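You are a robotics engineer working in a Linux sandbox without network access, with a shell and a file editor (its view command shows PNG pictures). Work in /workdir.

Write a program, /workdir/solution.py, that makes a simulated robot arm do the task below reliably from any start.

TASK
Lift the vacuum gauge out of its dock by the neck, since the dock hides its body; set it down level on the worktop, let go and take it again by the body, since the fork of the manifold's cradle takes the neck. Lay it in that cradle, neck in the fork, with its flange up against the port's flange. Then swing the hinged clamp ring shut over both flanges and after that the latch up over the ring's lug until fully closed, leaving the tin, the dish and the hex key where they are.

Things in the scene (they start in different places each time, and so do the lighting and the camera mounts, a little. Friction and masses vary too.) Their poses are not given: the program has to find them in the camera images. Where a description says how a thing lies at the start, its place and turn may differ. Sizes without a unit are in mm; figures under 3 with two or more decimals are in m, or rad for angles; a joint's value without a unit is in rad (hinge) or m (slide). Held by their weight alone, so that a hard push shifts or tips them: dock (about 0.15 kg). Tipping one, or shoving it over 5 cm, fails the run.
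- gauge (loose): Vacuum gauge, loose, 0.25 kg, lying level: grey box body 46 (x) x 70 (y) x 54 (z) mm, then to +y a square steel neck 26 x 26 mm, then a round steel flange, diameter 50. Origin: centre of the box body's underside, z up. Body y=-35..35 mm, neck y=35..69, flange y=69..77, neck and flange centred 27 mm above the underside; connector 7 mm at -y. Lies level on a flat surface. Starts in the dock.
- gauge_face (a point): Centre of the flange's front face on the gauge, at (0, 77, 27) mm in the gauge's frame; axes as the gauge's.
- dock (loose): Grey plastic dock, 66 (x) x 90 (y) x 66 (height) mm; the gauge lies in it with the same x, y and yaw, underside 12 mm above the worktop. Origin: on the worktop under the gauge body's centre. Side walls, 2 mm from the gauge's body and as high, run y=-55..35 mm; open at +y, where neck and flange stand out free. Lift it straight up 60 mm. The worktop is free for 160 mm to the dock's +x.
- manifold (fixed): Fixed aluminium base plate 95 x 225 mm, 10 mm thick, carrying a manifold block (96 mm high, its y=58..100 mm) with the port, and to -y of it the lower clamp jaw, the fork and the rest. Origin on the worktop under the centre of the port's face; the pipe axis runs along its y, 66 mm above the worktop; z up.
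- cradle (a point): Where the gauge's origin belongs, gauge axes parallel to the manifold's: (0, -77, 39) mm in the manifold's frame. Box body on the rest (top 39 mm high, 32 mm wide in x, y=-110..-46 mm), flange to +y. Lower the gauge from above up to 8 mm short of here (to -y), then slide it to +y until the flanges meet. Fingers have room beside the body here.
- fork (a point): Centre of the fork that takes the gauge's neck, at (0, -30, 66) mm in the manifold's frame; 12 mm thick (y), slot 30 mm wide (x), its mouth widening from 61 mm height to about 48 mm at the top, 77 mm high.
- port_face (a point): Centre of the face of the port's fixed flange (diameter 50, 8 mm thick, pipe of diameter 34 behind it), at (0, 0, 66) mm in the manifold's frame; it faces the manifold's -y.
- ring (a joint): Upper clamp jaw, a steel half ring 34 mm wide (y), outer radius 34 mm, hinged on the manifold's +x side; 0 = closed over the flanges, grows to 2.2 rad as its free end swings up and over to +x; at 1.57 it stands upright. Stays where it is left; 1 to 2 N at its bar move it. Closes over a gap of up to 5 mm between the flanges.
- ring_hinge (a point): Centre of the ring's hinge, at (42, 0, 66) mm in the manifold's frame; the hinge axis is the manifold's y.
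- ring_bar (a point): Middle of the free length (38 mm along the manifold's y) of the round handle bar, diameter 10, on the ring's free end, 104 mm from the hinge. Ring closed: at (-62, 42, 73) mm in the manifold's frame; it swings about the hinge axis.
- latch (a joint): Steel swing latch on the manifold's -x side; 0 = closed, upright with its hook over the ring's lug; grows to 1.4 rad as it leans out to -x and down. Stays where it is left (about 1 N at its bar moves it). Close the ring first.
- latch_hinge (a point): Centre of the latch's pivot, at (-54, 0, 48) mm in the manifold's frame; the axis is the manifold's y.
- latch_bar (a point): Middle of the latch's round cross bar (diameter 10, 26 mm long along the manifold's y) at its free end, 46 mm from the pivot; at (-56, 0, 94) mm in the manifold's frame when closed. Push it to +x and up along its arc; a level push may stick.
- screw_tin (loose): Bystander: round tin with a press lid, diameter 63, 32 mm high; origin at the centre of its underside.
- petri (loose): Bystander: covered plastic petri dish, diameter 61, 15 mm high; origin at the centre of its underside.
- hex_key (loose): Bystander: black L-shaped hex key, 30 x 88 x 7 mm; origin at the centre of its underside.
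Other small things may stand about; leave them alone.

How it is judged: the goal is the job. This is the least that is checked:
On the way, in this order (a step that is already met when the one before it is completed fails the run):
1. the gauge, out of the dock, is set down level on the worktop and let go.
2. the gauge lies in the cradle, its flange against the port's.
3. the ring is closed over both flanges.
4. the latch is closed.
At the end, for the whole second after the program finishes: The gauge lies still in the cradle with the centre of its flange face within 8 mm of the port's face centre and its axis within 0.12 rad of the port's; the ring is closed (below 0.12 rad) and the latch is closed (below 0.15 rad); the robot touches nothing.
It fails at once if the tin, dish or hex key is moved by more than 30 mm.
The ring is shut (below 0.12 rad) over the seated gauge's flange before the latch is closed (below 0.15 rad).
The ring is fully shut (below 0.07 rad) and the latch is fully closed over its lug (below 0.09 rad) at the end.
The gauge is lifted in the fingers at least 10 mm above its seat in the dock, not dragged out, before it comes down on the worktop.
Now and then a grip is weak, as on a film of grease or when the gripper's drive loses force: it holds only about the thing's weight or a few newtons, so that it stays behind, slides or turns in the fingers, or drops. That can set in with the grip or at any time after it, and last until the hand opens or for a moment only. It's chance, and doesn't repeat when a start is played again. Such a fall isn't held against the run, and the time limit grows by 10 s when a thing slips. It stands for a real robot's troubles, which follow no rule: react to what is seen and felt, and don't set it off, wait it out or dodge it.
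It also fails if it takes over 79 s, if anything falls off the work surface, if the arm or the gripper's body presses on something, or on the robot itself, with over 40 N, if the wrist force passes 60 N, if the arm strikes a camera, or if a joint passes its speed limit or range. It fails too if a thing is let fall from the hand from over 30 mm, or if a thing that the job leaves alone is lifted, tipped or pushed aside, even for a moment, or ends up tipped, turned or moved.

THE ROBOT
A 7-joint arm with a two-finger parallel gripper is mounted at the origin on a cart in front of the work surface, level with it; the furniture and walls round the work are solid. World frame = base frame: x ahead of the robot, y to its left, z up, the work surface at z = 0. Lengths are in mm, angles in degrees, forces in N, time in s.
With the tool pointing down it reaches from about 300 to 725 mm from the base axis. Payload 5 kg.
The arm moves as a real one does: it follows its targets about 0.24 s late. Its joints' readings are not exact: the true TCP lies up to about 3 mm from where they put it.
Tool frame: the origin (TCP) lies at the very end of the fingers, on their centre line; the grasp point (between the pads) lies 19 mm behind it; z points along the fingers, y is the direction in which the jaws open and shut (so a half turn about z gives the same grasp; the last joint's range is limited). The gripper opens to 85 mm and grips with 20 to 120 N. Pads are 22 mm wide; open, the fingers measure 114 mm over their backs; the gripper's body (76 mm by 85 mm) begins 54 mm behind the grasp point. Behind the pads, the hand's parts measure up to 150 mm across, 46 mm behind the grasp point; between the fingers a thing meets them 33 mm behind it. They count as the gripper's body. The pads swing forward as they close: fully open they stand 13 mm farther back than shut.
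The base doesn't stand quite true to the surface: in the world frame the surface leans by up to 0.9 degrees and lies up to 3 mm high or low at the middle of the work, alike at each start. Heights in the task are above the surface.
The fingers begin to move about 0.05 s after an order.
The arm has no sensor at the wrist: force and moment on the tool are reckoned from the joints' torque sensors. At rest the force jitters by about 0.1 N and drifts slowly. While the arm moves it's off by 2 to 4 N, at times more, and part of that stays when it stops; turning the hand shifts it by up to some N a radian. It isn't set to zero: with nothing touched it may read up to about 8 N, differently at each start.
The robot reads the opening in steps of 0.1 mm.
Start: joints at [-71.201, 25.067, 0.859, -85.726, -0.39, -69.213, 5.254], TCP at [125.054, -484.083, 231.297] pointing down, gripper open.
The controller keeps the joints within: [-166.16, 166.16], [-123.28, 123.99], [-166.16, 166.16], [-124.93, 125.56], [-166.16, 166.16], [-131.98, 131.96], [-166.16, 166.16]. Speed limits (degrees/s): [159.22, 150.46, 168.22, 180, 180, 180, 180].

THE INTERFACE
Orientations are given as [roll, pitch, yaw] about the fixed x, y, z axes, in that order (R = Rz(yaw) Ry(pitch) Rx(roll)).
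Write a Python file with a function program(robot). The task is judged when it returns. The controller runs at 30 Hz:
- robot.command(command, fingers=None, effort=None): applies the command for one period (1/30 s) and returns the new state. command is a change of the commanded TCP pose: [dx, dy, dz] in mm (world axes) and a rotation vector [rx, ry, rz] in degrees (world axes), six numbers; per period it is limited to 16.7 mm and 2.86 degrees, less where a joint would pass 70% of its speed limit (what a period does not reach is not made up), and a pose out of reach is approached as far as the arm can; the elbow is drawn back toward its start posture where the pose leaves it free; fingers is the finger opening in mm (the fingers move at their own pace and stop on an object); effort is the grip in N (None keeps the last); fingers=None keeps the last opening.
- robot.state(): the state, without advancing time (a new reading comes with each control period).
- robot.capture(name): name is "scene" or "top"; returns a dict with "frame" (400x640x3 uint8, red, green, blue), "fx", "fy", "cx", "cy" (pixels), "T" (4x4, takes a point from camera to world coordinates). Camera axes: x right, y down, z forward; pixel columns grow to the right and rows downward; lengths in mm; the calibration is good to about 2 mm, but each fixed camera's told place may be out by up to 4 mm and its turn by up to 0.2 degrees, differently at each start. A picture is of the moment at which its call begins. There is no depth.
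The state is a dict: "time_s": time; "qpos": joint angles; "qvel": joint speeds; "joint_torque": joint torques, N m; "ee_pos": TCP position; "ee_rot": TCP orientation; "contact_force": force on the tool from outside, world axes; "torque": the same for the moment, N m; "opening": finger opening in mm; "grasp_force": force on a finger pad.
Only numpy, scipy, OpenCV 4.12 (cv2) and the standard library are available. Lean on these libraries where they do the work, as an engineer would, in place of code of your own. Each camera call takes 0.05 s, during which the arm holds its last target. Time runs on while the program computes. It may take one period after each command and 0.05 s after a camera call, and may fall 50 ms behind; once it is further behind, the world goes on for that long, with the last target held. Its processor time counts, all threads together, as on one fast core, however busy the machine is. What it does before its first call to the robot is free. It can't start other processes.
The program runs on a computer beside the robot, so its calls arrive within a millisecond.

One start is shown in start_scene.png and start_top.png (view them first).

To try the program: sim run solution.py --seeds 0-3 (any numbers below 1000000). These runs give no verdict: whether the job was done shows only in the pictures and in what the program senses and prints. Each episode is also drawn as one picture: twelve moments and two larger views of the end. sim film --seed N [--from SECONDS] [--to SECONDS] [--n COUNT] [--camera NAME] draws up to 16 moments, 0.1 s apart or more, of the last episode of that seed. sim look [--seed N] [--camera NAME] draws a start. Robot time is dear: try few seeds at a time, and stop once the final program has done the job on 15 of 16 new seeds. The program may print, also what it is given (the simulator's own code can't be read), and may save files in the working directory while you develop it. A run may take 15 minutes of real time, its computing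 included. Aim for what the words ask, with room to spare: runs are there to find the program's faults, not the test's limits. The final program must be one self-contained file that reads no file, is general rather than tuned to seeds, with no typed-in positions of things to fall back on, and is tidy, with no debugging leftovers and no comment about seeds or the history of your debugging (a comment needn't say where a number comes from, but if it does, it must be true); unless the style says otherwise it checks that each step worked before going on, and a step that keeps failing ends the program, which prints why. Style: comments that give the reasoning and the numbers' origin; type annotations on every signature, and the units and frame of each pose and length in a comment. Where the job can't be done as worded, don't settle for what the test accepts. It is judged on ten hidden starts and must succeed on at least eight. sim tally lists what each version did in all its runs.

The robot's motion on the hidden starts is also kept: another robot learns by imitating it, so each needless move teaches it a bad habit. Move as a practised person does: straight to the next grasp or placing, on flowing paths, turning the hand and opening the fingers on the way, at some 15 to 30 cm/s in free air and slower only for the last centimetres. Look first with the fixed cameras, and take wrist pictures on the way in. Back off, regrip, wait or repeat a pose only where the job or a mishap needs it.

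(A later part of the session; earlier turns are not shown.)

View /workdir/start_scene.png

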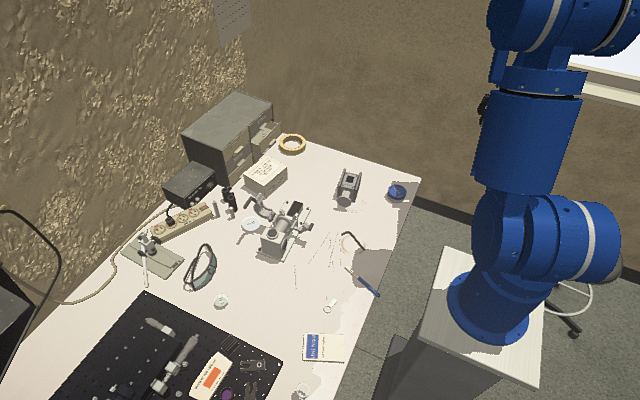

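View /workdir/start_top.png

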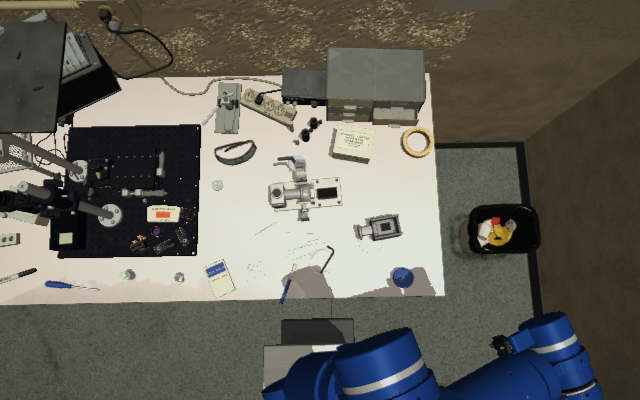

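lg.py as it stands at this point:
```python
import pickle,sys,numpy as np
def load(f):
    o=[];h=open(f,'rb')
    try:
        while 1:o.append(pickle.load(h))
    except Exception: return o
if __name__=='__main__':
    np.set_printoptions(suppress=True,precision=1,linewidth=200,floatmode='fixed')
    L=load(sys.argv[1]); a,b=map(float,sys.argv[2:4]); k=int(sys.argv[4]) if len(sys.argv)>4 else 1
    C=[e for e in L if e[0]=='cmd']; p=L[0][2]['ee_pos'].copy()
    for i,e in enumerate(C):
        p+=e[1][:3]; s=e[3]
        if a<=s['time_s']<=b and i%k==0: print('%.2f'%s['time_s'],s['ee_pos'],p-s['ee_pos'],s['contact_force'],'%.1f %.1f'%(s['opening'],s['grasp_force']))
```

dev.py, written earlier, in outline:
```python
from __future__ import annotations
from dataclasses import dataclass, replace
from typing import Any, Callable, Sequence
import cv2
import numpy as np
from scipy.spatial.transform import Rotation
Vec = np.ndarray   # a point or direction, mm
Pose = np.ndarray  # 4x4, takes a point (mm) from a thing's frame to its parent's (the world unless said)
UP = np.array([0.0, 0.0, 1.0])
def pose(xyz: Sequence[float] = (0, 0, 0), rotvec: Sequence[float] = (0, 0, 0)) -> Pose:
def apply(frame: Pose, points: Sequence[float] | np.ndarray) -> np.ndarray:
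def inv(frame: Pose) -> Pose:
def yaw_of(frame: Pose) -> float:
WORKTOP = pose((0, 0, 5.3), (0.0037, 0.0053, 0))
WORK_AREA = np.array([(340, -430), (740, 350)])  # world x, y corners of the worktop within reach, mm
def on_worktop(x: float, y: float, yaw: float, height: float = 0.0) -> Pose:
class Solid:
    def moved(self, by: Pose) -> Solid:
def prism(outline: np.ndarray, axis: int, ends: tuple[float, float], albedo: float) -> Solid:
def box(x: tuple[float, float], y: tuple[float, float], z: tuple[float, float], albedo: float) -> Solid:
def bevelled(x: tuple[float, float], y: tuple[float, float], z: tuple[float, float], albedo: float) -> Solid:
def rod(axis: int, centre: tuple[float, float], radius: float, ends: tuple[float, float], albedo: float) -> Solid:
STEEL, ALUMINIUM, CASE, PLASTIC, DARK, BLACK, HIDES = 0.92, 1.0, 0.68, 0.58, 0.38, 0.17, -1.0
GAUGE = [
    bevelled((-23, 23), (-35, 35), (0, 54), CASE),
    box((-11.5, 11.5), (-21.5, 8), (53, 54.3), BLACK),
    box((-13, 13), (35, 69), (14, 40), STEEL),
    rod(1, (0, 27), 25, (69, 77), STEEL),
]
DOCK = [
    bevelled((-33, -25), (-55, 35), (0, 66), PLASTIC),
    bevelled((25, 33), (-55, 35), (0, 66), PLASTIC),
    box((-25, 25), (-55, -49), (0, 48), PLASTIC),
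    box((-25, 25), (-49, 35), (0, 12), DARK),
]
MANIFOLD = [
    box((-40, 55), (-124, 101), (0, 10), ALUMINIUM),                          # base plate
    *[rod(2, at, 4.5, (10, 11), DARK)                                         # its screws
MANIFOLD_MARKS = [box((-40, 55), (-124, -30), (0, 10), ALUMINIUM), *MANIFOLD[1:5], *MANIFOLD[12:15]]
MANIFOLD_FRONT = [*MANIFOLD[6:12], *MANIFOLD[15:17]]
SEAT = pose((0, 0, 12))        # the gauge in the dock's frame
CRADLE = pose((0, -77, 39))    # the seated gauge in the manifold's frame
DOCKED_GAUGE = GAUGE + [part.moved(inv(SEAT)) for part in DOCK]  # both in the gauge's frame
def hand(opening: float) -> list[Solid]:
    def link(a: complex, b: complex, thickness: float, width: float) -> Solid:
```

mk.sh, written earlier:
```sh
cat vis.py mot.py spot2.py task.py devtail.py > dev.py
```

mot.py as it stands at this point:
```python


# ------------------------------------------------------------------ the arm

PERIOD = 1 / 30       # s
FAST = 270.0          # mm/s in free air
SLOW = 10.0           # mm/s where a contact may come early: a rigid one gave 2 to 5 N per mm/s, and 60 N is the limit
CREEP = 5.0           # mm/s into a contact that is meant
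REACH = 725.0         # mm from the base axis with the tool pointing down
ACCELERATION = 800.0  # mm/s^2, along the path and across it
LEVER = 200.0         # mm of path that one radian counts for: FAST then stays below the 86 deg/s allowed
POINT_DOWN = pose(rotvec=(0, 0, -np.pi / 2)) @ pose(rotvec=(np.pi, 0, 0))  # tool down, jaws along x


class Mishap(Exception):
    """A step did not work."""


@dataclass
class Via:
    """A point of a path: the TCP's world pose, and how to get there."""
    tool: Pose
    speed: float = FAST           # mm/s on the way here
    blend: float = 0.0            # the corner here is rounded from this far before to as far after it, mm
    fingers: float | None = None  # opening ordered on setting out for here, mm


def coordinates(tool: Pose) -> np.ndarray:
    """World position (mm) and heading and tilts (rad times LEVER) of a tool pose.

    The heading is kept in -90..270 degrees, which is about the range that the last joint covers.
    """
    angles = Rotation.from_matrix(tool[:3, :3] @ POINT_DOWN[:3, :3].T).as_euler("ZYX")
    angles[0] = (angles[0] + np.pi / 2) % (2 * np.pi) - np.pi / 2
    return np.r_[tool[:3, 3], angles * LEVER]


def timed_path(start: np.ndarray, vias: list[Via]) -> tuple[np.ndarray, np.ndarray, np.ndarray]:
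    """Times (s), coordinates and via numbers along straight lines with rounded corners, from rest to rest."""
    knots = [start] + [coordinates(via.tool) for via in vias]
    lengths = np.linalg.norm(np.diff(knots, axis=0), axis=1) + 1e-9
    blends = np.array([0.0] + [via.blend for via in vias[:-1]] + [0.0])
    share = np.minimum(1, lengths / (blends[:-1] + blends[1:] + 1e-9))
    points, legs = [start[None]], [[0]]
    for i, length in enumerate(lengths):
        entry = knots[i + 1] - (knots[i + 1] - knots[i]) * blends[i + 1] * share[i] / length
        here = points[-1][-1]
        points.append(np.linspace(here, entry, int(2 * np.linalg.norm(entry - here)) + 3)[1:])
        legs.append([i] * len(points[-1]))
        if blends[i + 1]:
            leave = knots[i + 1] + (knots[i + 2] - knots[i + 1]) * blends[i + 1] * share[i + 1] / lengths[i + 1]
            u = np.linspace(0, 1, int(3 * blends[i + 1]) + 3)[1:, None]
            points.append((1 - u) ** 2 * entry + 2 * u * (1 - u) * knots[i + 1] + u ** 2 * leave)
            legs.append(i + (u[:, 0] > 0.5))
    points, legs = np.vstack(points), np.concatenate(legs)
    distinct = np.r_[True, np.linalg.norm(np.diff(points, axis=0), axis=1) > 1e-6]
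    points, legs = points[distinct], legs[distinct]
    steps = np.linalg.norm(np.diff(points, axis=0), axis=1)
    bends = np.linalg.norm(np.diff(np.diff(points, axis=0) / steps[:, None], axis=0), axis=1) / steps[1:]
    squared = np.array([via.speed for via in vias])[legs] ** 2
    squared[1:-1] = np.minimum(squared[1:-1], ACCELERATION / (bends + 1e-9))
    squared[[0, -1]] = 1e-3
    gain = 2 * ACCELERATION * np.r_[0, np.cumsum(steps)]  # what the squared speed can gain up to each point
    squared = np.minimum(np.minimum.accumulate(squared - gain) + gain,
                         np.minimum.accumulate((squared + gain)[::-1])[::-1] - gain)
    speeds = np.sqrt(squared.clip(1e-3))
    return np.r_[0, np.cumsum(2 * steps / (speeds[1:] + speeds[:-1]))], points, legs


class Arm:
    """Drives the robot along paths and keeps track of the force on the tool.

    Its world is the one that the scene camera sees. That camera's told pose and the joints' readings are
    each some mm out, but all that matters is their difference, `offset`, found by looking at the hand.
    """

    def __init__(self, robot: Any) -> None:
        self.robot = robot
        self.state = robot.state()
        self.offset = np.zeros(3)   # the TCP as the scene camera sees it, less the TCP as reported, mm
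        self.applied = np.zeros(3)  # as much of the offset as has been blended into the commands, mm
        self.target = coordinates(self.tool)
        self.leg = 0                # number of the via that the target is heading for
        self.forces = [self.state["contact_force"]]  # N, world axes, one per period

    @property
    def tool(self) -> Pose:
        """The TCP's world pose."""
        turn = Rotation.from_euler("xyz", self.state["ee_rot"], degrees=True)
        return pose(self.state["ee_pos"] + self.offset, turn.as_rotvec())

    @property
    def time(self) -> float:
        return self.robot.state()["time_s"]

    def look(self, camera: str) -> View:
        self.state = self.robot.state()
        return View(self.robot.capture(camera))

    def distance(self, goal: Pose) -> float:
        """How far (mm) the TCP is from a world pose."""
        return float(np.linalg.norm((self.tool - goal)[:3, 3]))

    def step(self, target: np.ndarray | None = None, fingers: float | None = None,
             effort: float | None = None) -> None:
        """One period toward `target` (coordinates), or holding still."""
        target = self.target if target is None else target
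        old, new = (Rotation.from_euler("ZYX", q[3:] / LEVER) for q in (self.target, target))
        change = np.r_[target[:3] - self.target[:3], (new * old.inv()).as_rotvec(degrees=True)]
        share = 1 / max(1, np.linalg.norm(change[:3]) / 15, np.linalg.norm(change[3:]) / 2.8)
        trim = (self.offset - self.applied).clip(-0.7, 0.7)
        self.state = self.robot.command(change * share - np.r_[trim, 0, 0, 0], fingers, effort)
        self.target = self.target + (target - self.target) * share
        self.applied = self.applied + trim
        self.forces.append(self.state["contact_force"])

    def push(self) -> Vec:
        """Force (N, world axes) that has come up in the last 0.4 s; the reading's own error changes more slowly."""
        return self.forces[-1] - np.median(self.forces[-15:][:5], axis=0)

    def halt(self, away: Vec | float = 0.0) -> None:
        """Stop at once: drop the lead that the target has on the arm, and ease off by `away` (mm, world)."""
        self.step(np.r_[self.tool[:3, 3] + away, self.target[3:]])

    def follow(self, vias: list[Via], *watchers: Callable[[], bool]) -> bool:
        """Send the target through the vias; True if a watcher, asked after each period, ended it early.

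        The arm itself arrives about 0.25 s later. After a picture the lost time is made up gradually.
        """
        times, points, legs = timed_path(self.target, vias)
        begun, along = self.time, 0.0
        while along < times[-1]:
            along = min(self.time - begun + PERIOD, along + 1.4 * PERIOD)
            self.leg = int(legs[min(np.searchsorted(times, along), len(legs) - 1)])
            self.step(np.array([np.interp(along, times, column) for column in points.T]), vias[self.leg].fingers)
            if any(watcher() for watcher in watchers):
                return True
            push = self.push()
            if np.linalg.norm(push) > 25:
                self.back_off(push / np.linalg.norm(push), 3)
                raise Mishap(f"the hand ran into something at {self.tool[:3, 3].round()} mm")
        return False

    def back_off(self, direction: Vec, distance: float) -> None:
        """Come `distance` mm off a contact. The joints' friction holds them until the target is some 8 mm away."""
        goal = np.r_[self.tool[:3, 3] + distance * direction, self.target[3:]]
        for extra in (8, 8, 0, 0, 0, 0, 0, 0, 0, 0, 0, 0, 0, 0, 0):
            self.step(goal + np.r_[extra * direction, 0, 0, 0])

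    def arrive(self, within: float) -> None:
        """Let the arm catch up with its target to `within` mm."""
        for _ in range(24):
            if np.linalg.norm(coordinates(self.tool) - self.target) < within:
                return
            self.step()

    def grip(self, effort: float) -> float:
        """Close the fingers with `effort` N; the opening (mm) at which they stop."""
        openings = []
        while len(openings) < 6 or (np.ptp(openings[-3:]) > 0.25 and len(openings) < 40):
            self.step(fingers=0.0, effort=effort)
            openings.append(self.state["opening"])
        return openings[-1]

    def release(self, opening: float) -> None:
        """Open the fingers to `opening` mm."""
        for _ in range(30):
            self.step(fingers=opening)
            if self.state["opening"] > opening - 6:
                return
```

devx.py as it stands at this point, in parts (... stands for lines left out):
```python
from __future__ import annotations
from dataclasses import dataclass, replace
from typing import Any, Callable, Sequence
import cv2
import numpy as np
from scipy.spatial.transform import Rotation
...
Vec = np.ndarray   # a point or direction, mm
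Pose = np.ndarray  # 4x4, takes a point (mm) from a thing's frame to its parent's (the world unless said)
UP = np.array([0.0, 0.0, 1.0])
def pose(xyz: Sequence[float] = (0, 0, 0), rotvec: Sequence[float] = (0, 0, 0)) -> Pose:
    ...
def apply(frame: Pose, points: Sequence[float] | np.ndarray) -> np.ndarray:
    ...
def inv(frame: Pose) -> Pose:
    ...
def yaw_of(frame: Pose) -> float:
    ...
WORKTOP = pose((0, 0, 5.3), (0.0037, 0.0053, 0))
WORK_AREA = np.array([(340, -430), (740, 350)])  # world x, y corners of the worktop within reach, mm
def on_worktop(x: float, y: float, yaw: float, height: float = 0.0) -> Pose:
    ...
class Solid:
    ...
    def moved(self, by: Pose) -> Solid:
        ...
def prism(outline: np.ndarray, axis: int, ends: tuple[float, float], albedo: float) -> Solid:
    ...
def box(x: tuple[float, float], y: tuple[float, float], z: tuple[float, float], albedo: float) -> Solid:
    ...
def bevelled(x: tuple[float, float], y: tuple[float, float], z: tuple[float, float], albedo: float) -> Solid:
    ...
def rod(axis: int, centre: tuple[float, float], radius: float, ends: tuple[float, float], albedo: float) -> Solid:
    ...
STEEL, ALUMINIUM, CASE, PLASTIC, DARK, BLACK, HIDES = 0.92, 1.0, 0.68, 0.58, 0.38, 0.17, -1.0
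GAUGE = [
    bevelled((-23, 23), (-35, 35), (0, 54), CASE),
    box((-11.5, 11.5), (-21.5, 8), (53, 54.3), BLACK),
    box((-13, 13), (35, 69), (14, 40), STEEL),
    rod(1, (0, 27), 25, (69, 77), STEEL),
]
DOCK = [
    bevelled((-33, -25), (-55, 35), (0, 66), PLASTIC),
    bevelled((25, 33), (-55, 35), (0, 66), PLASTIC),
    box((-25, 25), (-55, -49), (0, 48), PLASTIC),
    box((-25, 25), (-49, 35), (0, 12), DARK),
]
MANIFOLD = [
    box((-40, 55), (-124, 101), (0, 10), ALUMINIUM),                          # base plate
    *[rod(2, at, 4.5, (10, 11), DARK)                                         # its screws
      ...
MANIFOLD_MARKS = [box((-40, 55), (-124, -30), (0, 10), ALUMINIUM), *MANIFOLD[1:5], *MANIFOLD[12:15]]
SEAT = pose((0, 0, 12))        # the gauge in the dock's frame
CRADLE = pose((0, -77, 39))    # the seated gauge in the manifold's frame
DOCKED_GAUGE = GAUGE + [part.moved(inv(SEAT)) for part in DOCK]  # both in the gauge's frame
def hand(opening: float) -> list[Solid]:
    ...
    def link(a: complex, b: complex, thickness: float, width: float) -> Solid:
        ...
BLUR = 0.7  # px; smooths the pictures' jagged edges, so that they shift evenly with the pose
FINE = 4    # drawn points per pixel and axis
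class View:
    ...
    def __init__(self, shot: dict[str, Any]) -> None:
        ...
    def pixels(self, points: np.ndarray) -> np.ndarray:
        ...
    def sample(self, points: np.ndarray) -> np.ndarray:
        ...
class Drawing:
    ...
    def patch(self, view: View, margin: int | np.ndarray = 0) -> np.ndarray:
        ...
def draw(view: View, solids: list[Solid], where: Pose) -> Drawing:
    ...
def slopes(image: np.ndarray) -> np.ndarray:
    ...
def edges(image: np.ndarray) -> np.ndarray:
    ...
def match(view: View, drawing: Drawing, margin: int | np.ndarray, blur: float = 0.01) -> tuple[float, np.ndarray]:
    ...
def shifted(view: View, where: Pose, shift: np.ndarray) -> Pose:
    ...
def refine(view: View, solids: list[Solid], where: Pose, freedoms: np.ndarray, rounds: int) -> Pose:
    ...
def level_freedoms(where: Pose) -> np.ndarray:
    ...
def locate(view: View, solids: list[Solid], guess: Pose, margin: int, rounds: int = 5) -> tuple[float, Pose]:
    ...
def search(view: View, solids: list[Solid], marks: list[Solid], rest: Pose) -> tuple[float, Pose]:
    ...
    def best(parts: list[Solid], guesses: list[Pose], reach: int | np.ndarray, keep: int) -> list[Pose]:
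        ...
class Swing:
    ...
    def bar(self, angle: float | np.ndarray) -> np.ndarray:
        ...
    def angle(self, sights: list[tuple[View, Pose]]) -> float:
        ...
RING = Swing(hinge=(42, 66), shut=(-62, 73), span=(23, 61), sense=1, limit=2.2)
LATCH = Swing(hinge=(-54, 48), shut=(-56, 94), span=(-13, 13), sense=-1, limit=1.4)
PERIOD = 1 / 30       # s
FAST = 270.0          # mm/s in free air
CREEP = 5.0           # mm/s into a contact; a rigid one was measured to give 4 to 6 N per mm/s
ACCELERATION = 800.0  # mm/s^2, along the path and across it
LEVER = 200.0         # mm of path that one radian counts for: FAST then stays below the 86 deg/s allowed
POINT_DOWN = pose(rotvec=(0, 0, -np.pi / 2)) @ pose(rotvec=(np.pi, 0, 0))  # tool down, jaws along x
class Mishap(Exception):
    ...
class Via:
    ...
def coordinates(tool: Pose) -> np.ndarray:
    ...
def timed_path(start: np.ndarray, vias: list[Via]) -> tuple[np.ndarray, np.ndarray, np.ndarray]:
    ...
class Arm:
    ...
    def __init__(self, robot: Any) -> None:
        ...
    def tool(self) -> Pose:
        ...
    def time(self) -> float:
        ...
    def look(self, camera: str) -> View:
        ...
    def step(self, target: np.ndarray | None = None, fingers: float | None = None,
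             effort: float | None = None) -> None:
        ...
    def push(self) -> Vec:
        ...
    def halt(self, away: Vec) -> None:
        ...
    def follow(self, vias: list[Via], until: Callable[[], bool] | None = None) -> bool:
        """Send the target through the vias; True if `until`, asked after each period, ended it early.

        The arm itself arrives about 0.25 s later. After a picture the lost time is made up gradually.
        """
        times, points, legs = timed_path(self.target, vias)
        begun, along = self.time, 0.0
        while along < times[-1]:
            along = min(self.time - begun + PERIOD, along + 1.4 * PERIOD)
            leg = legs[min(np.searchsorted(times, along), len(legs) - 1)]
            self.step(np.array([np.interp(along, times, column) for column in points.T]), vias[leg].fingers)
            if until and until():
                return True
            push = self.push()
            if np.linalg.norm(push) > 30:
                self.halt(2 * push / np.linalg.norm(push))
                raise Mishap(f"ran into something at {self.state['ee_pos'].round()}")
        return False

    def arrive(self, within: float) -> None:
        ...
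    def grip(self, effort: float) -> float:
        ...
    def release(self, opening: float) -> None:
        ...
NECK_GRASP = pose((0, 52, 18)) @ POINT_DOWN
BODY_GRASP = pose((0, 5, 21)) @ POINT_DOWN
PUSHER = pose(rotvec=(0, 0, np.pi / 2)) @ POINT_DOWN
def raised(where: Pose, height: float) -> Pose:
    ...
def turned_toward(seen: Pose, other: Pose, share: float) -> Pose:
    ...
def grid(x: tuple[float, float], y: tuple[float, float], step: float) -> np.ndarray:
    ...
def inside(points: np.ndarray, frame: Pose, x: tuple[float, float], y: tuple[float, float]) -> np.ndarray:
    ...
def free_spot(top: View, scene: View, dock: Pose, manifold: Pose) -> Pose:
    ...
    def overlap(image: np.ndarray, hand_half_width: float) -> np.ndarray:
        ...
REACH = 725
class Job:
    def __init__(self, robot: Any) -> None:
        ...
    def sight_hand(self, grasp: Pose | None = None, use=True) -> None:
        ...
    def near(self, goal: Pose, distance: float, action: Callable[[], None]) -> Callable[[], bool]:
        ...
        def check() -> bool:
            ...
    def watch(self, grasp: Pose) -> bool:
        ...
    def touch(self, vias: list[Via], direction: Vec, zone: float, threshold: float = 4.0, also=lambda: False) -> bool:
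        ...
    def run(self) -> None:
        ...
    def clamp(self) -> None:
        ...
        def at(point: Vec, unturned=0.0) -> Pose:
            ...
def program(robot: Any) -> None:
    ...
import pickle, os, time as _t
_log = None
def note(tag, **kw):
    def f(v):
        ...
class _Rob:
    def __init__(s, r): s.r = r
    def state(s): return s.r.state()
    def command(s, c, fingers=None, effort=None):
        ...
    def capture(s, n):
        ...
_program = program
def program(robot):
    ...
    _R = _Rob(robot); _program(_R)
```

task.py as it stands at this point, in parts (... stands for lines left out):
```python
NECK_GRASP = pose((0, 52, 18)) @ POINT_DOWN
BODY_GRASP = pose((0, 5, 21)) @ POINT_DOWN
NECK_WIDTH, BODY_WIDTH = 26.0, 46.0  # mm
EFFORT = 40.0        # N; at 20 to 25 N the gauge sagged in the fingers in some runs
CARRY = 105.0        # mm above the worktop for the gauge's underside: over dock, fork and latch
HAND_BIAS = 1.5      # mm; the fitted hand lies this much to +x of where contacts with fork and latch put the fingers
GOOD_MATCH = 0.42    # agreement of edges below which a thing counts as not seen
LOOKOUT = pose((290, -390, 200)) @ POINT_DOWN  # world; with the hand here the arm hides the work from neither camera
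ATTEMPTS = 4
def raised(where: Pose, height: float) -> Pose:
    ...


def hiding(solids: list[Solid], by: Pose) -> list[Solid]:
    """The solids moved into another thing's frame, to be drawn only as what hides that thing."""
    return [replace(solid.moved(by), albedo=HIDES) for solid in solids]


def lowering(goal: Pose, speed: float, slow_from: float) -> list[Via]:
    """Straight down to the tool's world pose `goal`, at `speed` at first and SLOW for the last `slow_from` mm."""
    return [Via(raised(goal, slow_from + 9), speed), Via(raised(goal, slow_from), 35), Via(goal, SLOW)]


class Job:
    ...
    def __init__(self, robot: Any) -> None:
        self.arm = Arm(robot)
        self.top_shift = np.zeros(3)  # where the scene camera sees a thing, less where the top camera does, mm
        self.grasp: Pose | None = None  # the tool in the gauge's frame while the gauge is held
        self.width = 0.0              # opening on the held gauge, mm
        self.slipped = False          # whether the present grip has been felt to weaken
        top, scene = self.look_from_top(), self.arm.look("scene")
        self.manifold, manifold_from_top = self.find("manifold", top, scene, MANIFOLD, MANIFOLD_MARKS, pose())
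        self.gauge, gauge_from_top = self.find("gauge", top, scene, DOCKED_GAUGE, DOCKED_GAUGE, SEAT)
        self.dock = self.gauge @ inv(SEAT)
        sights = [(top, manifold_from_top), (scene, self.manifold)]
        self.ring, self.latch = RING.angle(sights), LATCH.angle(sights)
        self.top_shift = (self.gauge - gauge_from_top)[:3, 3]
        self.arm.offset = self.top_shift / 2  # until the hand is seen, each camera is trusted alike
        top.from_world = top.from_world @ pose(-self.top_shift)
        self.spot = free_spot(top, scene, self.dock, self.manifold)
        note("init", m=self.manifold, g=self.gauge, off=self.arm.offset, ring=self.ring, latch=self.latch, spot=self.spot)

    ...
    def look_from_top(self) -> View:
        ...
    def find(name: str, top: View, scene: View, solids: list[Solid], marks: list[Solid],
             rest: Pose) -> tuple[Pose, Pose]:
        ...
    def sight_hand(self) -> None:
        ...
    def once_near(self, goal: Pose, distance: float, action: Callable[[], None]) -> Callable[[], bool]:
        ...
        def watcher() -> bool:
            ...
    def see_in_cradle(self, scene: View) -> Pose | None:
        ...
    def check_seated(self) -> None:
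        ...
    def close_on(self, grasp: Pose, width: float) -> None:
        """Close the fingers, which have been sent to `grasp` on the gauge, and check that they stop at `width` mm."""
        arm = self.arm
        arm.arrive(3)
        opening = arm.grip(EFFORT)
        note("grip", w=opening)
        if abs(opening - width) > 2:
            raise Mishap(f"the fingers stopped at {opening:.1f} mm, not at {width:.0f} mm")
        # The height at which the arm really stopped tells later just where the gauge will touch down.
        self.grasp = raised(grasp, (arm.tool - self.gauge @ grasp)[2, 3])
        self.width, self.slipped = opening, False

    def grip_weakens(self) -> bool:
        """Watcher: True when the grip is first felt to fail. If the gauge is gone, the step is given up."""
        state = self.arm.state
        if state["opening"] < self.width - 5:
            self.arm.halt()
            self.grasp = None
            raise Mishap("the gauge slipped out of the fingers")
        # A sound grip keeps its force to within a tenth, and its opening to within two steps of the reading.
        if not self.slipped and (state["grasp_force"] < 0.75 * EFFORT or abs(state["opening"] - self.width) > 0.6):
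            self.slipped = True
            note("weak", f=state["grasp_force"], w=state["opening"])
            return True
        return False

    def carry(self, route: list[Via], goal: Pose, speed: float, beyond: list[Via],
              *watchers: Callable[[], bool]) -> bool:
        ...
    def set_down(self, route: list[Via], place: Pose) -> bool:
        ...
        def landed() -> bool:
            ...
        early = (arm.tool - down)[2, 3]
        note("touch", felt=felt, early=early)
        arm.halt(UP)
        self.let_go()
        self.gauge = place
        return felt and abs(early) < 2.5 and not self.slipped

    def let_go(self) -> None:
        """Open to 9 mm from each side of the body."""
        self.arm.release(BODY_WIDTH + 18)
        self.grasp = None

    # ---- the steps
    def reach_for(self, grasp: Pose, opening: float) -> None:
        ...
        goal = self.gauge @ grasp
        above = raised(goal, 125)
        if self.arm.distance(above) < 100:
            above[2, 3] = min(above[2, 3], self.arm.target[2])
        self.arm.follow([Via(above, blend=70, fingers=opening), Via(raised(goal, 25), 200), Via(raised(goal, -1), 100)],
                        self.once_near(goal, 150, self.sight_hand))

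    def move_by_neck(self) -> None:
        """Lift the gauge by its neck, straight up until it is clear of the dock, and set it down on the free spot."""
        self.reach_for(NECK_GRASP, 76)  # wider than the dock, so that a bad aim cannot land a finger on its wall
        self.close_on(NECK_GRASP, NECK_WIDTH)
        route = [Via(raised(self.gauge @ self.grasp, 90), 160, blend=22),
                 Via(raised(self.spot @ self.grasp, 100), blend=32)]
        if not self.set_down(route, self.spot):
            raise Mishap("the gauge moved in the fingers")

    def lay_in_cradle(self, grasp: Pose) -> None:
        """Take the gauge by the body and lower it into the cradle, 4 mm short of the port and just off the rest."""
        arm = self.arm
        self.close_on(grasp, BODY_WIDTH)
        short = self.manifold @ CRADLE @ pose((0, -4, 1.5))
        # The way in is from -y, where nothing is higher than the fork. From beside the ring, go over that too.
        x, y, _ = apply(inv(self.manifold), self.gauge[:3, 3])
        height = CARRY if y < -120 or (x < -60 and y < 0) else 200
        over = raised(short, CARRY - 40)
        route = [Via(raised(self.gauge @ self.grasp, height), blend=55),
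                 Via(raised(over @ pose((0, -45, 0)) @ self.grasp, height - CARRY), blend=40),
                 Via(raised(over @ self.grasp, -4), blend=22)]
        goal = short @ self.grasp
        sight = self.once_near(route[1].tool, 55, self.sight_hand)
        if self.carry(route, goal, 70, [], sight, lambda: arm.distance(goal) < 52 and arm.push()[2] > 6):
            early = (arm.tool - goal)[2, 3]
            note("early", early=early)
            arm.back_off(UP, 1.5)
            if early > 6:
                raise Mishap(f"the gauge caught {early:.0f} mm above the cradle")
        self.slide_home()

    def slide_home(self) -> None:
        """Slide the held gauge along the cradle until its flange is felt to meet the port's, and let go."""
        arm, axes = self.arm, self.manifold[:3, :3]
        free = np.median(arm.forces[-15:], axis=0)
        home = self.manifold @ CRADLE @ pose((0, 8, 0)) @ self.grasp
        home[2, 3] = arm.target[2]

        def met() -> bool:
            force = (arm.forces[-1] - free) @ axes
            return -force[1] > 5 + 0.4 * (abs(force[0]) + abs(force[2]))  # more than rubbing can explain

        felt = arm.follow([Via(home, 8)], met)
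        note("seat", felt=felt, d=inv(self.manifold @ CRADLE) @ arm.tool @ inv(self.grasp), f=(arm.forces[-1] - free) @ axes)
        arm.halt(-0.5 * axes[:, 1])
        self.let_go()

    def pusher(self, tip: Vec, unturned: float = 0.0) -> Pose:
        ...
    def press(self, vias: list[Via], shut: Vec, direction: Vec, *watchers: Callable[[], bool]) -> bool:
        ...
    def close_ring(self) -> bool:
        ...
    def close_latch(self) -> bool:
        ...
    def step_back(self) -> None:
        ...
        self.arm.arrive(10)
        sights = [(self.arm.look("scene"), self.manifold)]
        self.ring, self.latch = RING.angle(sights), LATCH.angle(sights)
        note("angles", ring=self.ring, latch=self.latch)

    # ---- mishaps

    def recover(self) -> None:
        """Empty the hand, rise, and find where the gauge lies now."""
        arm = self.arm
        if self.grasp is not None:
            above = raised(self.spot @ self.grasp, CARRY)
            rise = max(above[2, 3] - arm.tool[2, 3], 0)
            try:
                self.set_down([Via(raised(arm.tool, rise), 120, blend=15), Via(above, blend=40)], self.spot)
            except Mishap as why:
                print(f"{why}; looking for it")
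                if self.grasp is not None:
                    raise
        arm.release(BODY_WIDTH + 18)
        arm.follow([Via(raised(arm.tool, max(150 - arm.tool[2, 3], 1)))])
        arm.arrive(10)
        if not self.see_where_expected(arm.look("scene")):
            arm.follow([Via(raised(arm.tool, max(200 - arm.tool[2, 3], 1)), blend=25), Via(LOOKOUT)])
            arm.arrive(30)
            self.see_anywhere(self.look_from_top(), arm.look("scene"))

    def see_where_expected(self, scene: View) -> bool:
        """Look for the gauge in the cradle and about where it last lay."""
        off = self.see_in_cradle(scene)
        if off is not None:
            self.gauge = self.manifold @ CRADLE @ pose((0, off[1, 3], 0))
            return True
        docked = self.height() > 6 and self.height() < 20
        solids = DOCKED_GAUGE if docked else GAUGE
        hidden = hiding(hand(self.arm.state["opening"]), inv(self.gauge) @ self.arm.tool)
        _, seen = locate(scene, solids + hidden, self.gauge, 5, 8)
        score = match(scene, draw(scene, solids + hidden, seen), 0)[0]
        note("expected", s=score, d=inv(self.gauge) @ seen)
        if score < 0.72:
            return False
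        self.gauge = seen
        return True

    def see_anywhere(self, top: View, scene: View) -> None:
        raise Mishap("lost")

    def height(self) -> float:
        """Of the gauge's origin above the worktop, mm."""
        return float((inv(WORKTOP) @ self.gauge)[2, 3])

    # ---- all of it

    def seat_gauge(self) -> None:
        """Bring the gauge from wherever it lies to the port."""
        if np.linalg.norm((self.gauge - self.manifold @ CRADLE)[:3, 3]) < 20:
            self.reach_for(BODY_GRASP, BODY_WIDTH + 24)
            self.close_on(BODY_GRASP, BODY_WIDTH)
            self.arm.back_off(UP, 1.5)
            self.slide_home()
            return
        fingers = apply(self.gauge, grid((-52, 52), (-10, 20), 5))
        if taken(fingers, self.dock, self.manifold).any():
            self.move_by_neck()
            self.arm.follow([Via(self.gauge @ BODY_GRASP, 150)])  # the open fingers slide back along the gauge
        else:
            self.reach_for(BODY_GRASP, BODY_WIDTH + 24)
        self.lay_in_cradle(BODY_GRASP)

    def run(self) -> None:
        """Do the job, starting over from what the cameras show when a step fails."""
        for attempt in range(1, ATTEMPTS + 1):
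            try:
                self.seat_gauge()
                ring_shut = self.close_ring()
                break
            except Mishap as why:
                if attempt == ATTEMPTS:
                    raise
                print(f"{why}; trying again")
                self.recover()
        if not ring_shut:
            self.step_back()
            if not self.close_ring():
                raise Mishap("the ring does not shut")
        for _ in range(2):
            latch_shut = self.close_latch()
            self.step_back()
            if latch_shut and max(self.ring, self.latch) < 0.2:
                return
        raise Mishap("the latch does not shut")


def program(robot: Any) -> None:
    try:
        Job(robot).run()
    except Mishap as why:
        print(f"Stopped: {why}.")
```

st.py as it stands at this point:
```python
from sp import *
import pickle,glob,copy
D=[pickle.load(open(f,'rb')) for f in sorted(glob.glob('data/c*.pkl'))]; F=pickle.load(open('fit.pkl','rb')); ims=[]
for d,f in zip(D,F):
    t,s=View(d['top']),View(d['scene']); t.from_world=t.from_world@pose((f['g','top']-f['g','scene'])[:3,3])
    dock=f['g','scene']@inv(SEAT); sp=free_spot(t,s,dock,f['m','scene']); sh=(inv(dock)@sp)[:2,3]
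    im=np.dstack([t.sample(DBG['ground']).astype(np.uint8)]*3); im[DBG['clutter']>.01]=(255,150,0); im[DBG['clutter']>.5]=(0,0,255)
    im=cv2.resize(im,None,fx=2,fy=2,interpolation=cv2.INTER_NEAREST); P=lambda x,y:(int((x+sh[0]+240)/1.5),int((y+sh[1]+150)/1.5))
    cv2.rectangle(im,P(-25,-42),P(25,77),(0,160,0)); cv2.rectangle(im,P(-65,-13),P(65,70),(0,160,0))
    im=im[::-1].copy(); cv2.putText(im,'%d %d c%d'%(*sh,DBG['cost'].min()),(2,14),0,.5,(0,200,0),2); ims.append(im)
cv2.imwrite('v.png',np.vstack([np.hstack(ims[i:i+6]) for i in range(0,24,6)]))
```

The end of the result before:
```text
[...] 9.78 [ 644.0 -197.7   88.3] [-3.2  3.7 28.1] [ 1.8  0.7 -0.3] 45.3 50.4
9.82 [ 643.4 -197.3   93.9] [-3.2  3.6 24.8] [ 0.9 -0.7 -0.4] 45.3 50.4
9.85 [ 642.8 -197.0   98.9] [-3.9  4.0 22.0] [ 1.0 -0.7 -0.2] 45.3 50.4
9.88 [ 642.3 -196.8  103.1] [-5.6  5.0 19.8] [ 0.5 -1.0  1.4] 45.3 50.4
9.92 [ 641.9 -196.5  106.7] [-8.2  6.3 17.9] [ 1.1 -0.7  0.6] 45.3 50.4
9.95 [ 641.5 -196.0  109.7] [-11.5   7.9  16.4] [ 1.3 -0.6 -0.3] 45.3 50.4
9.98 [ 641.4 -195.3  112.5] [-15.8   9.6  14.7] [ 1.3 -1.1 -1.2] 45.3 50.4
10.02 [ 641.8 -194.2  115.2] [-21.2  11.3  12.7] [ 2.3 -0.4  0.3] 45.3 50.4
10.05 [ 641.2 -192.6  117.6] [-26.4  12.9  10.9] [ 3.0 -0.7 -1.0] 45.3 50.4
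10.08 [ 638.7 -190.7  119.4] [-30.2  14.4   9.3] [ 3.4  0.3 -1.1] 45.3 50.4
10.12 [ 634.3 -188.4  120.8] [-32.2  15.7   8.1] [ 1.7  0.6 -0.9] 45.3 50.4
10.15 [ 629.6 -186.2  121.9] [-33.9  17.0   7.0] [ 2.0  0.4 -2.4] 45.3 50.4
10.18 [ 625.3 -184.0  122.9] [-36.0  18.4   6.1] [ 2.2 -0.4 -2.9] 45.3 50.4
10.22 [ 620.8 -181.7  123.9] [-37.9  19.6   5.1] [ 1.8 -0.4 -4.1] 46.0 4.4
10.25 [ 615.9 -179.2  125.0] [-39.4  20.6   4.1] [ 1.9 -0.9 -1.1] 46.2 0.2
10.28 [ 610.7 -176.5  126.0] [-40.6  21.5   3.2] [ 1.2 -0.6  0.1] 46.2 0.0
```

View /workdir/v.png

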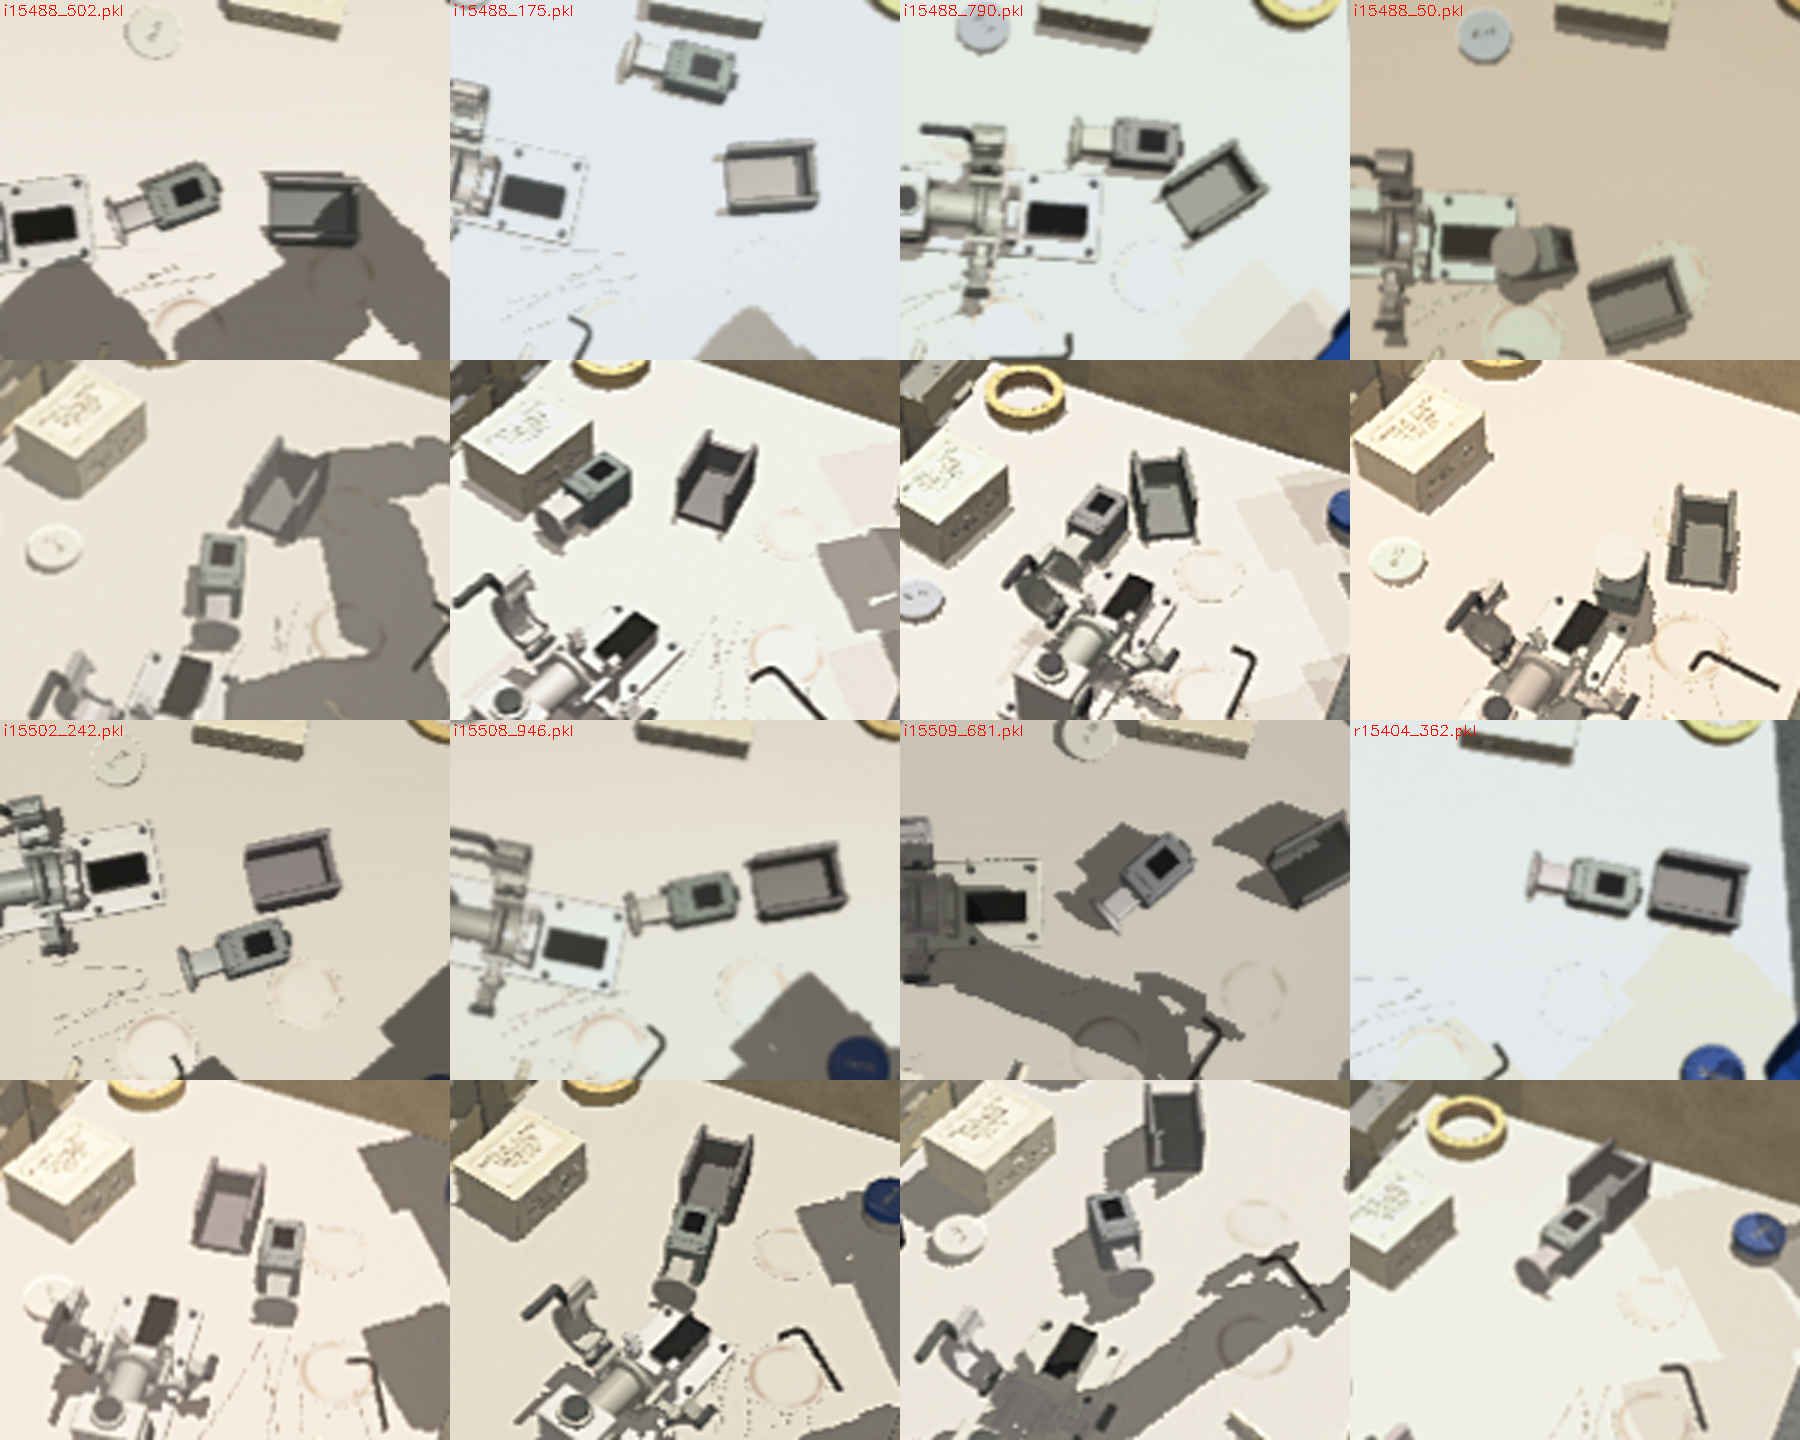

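```bash
cd /workdir; python3 - <<'E'
s=open('mot.py').read()
s=s.replace("        self.leg = 0                # number of the via that the target is heading for\n","").replace("self.leg = int(legs[min(np.searchsorted(times, along), len(legs) - 1)])","leg = legs[min(np.searchsorted(times, along), len(legs) - 1)]").replace("vias[self.leg]","vias[leg]")
s=s.replace("if np.linalg.norm(push) > 25:","if min(np.linalg.norm(push), np.linalg.norm(self.forces[-1])) > 25:")
s=s.replace('''        for extra in (8, 8, 0, 0, 0, 0, 0, 0, 0, 0, 0, 0, 0, 0, 0):
            self.step(goal + np.r_[extra * direction, 0, 0, 0])''','''        for extra in [8] * 2 + [0] * 14:
            self.step(goal + np.r_[extra * direction, 0, 0, 0])''')
s=s.replace('''        openings = []
''','''        # The pads swing forward as they close; an arm that is still sinking would add to their push.
        target = self.target.copy()
        target[2] = max(target[2], self.tool[2, 3])
        openings = []
''').replace("self.step(fingers=0.0, effort=effort)","self.step(target, 0.0, effort)")
open('mot.py','w').write(s)

t=open('task.py').read()
def sub(a,b,new):
    global t
    i=t.index(a); j=t.index(b,i); t=t[:i]+new+t[j:]
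t=t.replace('''        self.width = 0.0              # opening on the held gauge, mm
        self.slipped = False          # whether the present grip has been felt to weaken
''','''        self.sound = np.zeros(2)        # opening (mm) and pad force (N) when that grip closed
        self.slipped = False            # whether that grip has been felt to slip
        self.crowded = False            # whether something unknown seems to stand beside the gauge's body
''').replace("        self.top_shift = np.zeros(3)  #","        self.top_shift = np.zeros(3)    #")
t=t.replace("self.width, self.slipped = opening, False","self.sound, self.slipped = np.array([opening, arm.state[\"grasp_force\"]]), False")
sub("    def grip_weakens","    def let_go",'''    def grip_slips(self) -> bool:
        """Watcher: True when the grip is first felt to slip. If the gauge is gone, the step is given up."""
        change = (self.arm.state["opening"], self.arm.state["grasp_force"]) - self.sound
        if change[0] < -5:
            self.arm.halt()
            self.grasp = None
            raise Mishap("the gauge slipped out of the fingers")
        # A sound grip kept its force to within 4 N; slips changed it by 8 N and more.
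        if not self.slipped and (abs(change[0]) > 0.6 or abs(change[1]) > 6):
            self.slipped = True
            note("weak", c=change)
            return True
        return False

    def over(self, goal: Pose) -> bool:
        """Whether the TCP is within 12 mm of being straight above a world pose."""
        return bool(np.linalg.norm((self.arm.tool - goal)[:2, 3]) < 12)

    def carry(self, route: list[Via], goal: Pose, speed: float, beyond: list[Via],
              *watchers: Callable[[], bool]) -> bool:
        """Take the gauge along `route`, down to the tool's world pose `goal`, and on through `beyond`.

        True if a watcher ended it. A gauge that has slipped may hang lower by up to the 32 mm that
        the pads overlap it, so it comes down slowly from that height.
        """
        arm, slipped_before = self.arm, self.slipped
        slow_from = 32 if self.slipped else 7
        descent = [Via(raised(goal, slow_from + 9), speed), Via(raised(goal, slow_from), 35)]
        if not route:
            descent = [via for via in descent if via.tool[2, 3] < arm.target[2]]
        ended = arm.follow([*route, *descent, Via(goal, SLOW), *beyond], self.grip_slips, *watchers)
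        if self.slipped == slipped_before:
            return ended
        arm.halt()
        if not self.over(goal):
            raise Mishap("the grip slipped")
        return self.carry([], goal, speed, beyond, *watchers)

    def set_down(self, route: list[Via], place: Pose) -> bool:
        """Set the gauge down at world pose `place` and let go; True if it touched just where it should."""
        arm = self.arm
        down = place @ self.grasp

        def landed() -> bool:
            # A gauge that hangs askew touches early and softly: go on until it has been pressed level.
            if arm.distance(down) < 2:
                return arm.push()[2] > 4
            return arm.distance(down) < 70 and arm.push()[2] > 2 and arm.forces[-1][2] > 20

        felt = self.carry(route, raised(down, 1.5), 170, [Via(raised(down, -5), CREEP)], landed)
        early = (arm.tool - down)[2, 3]
        note("touch", felt=felt, early=early)
        arm.halt(UP)
        self.let_go()
        self.gauge, self.crowded = place, False
        return felt and abs(early) < 2.5 and not self.slipped

''')
sub("def lowering","class Job","")
sub("    def move_by_neck","        # The way in is",'''    def move_by_neck(self, grasp: Pose) -> None:
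        """Lift the gauge by its neck, straight up until it is clear of the dock, and set it down on the free spot."""
        # At the dock the fingers open wider than it is, so that a bad aim cannot land one on its wall.
        self.reach_for(grasp, 76 if self.docked() else NECK_WIDTH + 18)
        self.close_on(grasp, NECK_WIDTH)
        route = [Via(raised(self.gauge @ self.grasp, 90), 160, blend=22),
                 Via(raised(self.spot @ self.grasp, 100), blend=32)]
        if not self.set_down(route, self.spot):
            raise Mishap("the gauge moved in the fingers")

    def lay_in_cradle(self) -> None:
        """Lower the gauge, held by its body, into the cradle: a little short of the port, and just off the rest."""
        arm = self.arm
        short = self.manifold @ CRADLE @ pose((0, -3.5, 1.5))
''')
t=t.replace('''above the cradle")
        self.slide_home()
''','''above the cradle")
''').replace("np.median(arm.forces[-15:], axis=0)","np.median(arm.forces[-5:], axis=0)")
sub("    def recover","    def run",'''    def recover(self) -> None:
        """Empty the hand, rise, and find where the gauge lies now."""
        arm = self.arm
        try:
            if self.grasp is not None:
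                self.put_back()
        except Mishap as why:
            if self.grasp is not None:
                raise
            print(f"{why}; looking for it")
        arm.follow([Via(raised(arm.tool, max(150 - arm.tool[2, 3], 1)), fingers=BODY_WIDTH + 18)])
        arm.arrive(10)
        if self.see_where_expected(arm.look("scene")):
            return
        arm.follow([Via(raised(arm.tool, max(200 - arm.tool[2, 3], 1)), blend=25), Via(LOOKOUT)])
        arm.arrive(30)
        top, scene = self.look_from_top(), arm.look("scene")
        if not self.see_where_expected(scene):
            self.see_anywhere(top, scene)

    def put_back(self) -> None:
        """Set the held gauge down where it came from if it has hardly left, or else on the free spot."""
        arm, taken_at = self.arm, self.gauge @ self.grasp
        self.slipped = True  # whatever went wrong, its place in the fingers is in doubt
        if self.over(taken_at) and arm.distance(taken_at) < (40 if self.docked() else CARRY + 10):
            self.set_down([], self.gauge)
        else:
            above = raised(self.spot @ self.grasp, CARRY)
            up = raised(arm.tool, max(above[2, 3] - arm.tool[2, 3], 0))
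            self.set_down([Via(up, 120, blend=15), Via(above, blend=40)], self.spot)

    def see_where_expected(self, scene: View) -> bool:
        """Look for the gauge in the cradle, and about where it last lay."""
        off = self.see_in_cradle(scene)
        if off is not None:
            self.gauge = self.manifold @ CRADLE @ pose((0, off[1, 3], 0))
            return True
        in_front = hiding(hand(self.arm.state["opening"]), inv(self.gauge) @ self.arm.tool)
        docked = self.docked()
        _, seen = locate(scene, (DOCKED_GAUGE if docked else GAUGE) + in_front, self.gauge, 5, 8)
        if docked:  # an empty dock must not pass for a full one
            in_front += hiding(DOCK[:2], inv(SEAT))
        score = match(scene, draw(scene, GAUGE + in_front, seen), 0)[0]
        note("expected", s=score, d=inv(self.gauge) @ seen)
        if score < 0.6:
            return False
        self.gauge = seen
        if docked:
            self.dock = seen @ inv(SEAT)
        return True

    def see_anywhere(self, top: View, scene: View) -> None:
        """Find a fallen gauge that lies the right way up, the dock that it may have shoved, and a new free spot."""
        seen, from_top = self.find("gauge, lying the right way up,", top, scene, GAUGE, GAUGE, pose())
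        # It may lie on something. Then it is not at worktop height but where the two lines of sight meet.
        rays = np.array([(inv(view.from_world) - where)[:3, 3] for view, where in ((scene, seen), (top, from_top))])
        share = np.linalg.lstsq(np.c_[rays[0], -rays[1]], (from_top - seen)[:3, 3], rcond=None)[0][0]
        self.gauge = pose(share * rays[0]) @ seen if share * rays[0, 2] > 4 else seen
        self.dock = locate(top, DOCK, self.dock, 12)[1]
        self.spot = free_spot(top, scene, self.dock, self.manifold)
        beside = grid((-62, 62), (-12, 22), 3)
        strength = np.linalg.norm(edges(top.sample(apply(self.gauge, beside))), axis=-1)
        self.crowded = bool((strength[np.abs(beside[..., 0]) > 42] > 0.5).any())
        note("found", g=self.gauge, h=share * rays[0, 2], dock=self.dock, spot=self.spot, crowded=self.crowded)

    # ---- all of it

    def docked(self) -> bool:
        """Whether the gauge last lay in the dock."""
        return bool(np.linalg.norm((self.gauge - self.dock @ SEAT)[:3, 3]) < 20)

    def seat_gauge(self) -> None:
        """Bring the gauge from wherever it lies to the port."""
        # A fallen gauge may point where the last joint cannot follow; half a turn gives the same grasp.
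        turn = pose(rotvec=(0, 0, np.pi if yaw_of(self.gauge) < -1 else 0))
        body = BODY_GRASP @ turn
        in_cradle = np.linalg.norm((self.gauge - self.manifold @ CRADLE)[:3, 3]) < 20
        on_worktop_alone = not (self.crowded or (inv(WORKTOP) @ self.gauge)[2, 3] > 4 or taken(
            apply(self.gauge, grid((-50, 50), (-10, 20), 5)), self.dock, self.manifold).any())
        if in_cradle or on_worktop_alone:
            self.reach_for(body, BODY_WIDTH + 18)
        else:
            self.move_by_neck(NECK_GRASP @ turn)
            self.arm.follow([Via(self.gauge @ body, 150)])  # the opened fingers pass back along the gauge
        self.close_on(body, BODY_WIDTH)
        if in_cradle:
            self.arm.back_off(UP, 1.5)
        else:
            self.lay_in_cradle()
        self.slide_home()

''')
t=t.replace("if latch_shut and max(self.ring, self.latch) < 0.2:","if latch_shut and self.latch < 0.2:")
t=t.replace('''        if abs(opening - width) > 2:
''','''        if abs(opening - width) > 2:
            arm.release(min(max(opening, width) + 18, 85))
''')
open('task.py','w').write(t)
E
sh mk.sh
cat > an3.py <<'E'
import glob; from lg import load; from dev import *
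import pickle
np.set_printoptions(suppress=True,precision=2,linewidth=200)
D=[pickle.load(open(f,'rb')) for f in sorted(glob.glob('data/c*.pkl'))]; F=pickle.load(open('fit.pkl','rb'))
sc=lambda v,g:match(v,draw(v,GAUGE+hiding(DOCK[:2],inv(SEAT)),locate(v,DOCKED_GAUGE,g,5,8)[1]),0)[0]
print('full',np.sort([sc(View(d['scene']),f['g','scene']) for d,f in zip(D,F)]))
e=[];
for f in glob.glob('log/i15[45]*')+glob.glob('log/r154*'):
    L=load(f); g=[x for x in L if x[0]=='note' and x[2]=='init'][0][3]['g']; caps=[x for x in L if x[0]=='cap']; v=View(caps[-1][3]); e.append(sc(v,g))
    if caps[-2][1]=='top':
        t=View(caps[-2][3]); s,p=search(t,GAUGE,GAUGE,pose()); print(f,round(s,2),round(locate(v,GAUGE,p,6)[0],2),p[:2,3],'dock',round(locate(t,DOCK,g@inv(SEAT),12)[0],2))
    N=[x for x in L if x[0]=='note']; G=[x[1] for x in N if x[2]=='grip']; T=[x[1] for x in N if x[2] in('touch','seat')]
    if 'r154' in f:
      for a,b in zip(G,T):
        f_=np.array([x[3]['grasp_force'] for x in L if x[0]=='cmd' and a-.01<x[3]['time_s']<b]); print('   gf',f_[0].round(1),(f_-f_[0]).min().round(1),(f_-f_[0]).max().round(1))
print('empty',np.sort(e))
E
python3 an3.py
```

```text
full [0.39 0.54 0.66 0.72 0.73 0.74 0.75 0.75 0.75 0.76 0.79 0.79 0.81 0.82 0.82 0.83 0.85 0.85 0.85 0.85 0.85 0.86 0.86 0.87]
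log/i15488_175.pkl 0.84 0.73 [ 686.61 -119.99] dock 0.78
log/i15509_681.pkl 0.64 0.81 [600.1  -92.34] dock 0.67
log/i15488_790.pkl 0.82 0.77 [ 608.   -185.53] dock 0.71
log/i15502_242.pkl 0.78 0.85 [ 516.51 -127.11] dock 0.84
log/i15488_502.pkl 0.73 0.82 [550.52 -17.14] dock 0.72
log/i15508_946.pkl 0.85 0.74 [ 568.56 -126.73] dock 0.82
log/i15488_50.pkl 0.46 0.25 [507.09 -70.76] dock 0.64
   gf 43.2 -1.9 0.0
   gf 41.3 -0.0 0.1
   gf 41.1 -0.5 0.0
   gf 41.1 -0.1 0.1
log/r15404_362.pkl 0.84 0.75 [ 582.45 -215.65] dock 0.81
   gf 43.8 -1.8 0.0
   gf 43.5 -1.8 0.0
   gf 42.3 -0.1 0.1
   gf 43.6 -1.9 0.4
   gf 42.4 -0.1 0.3
empty [-0.02  0.06  0.08  0.16  0.23  0.24  0.24  0.26  0.27  0.28  0.31  0.35  0.37]
```

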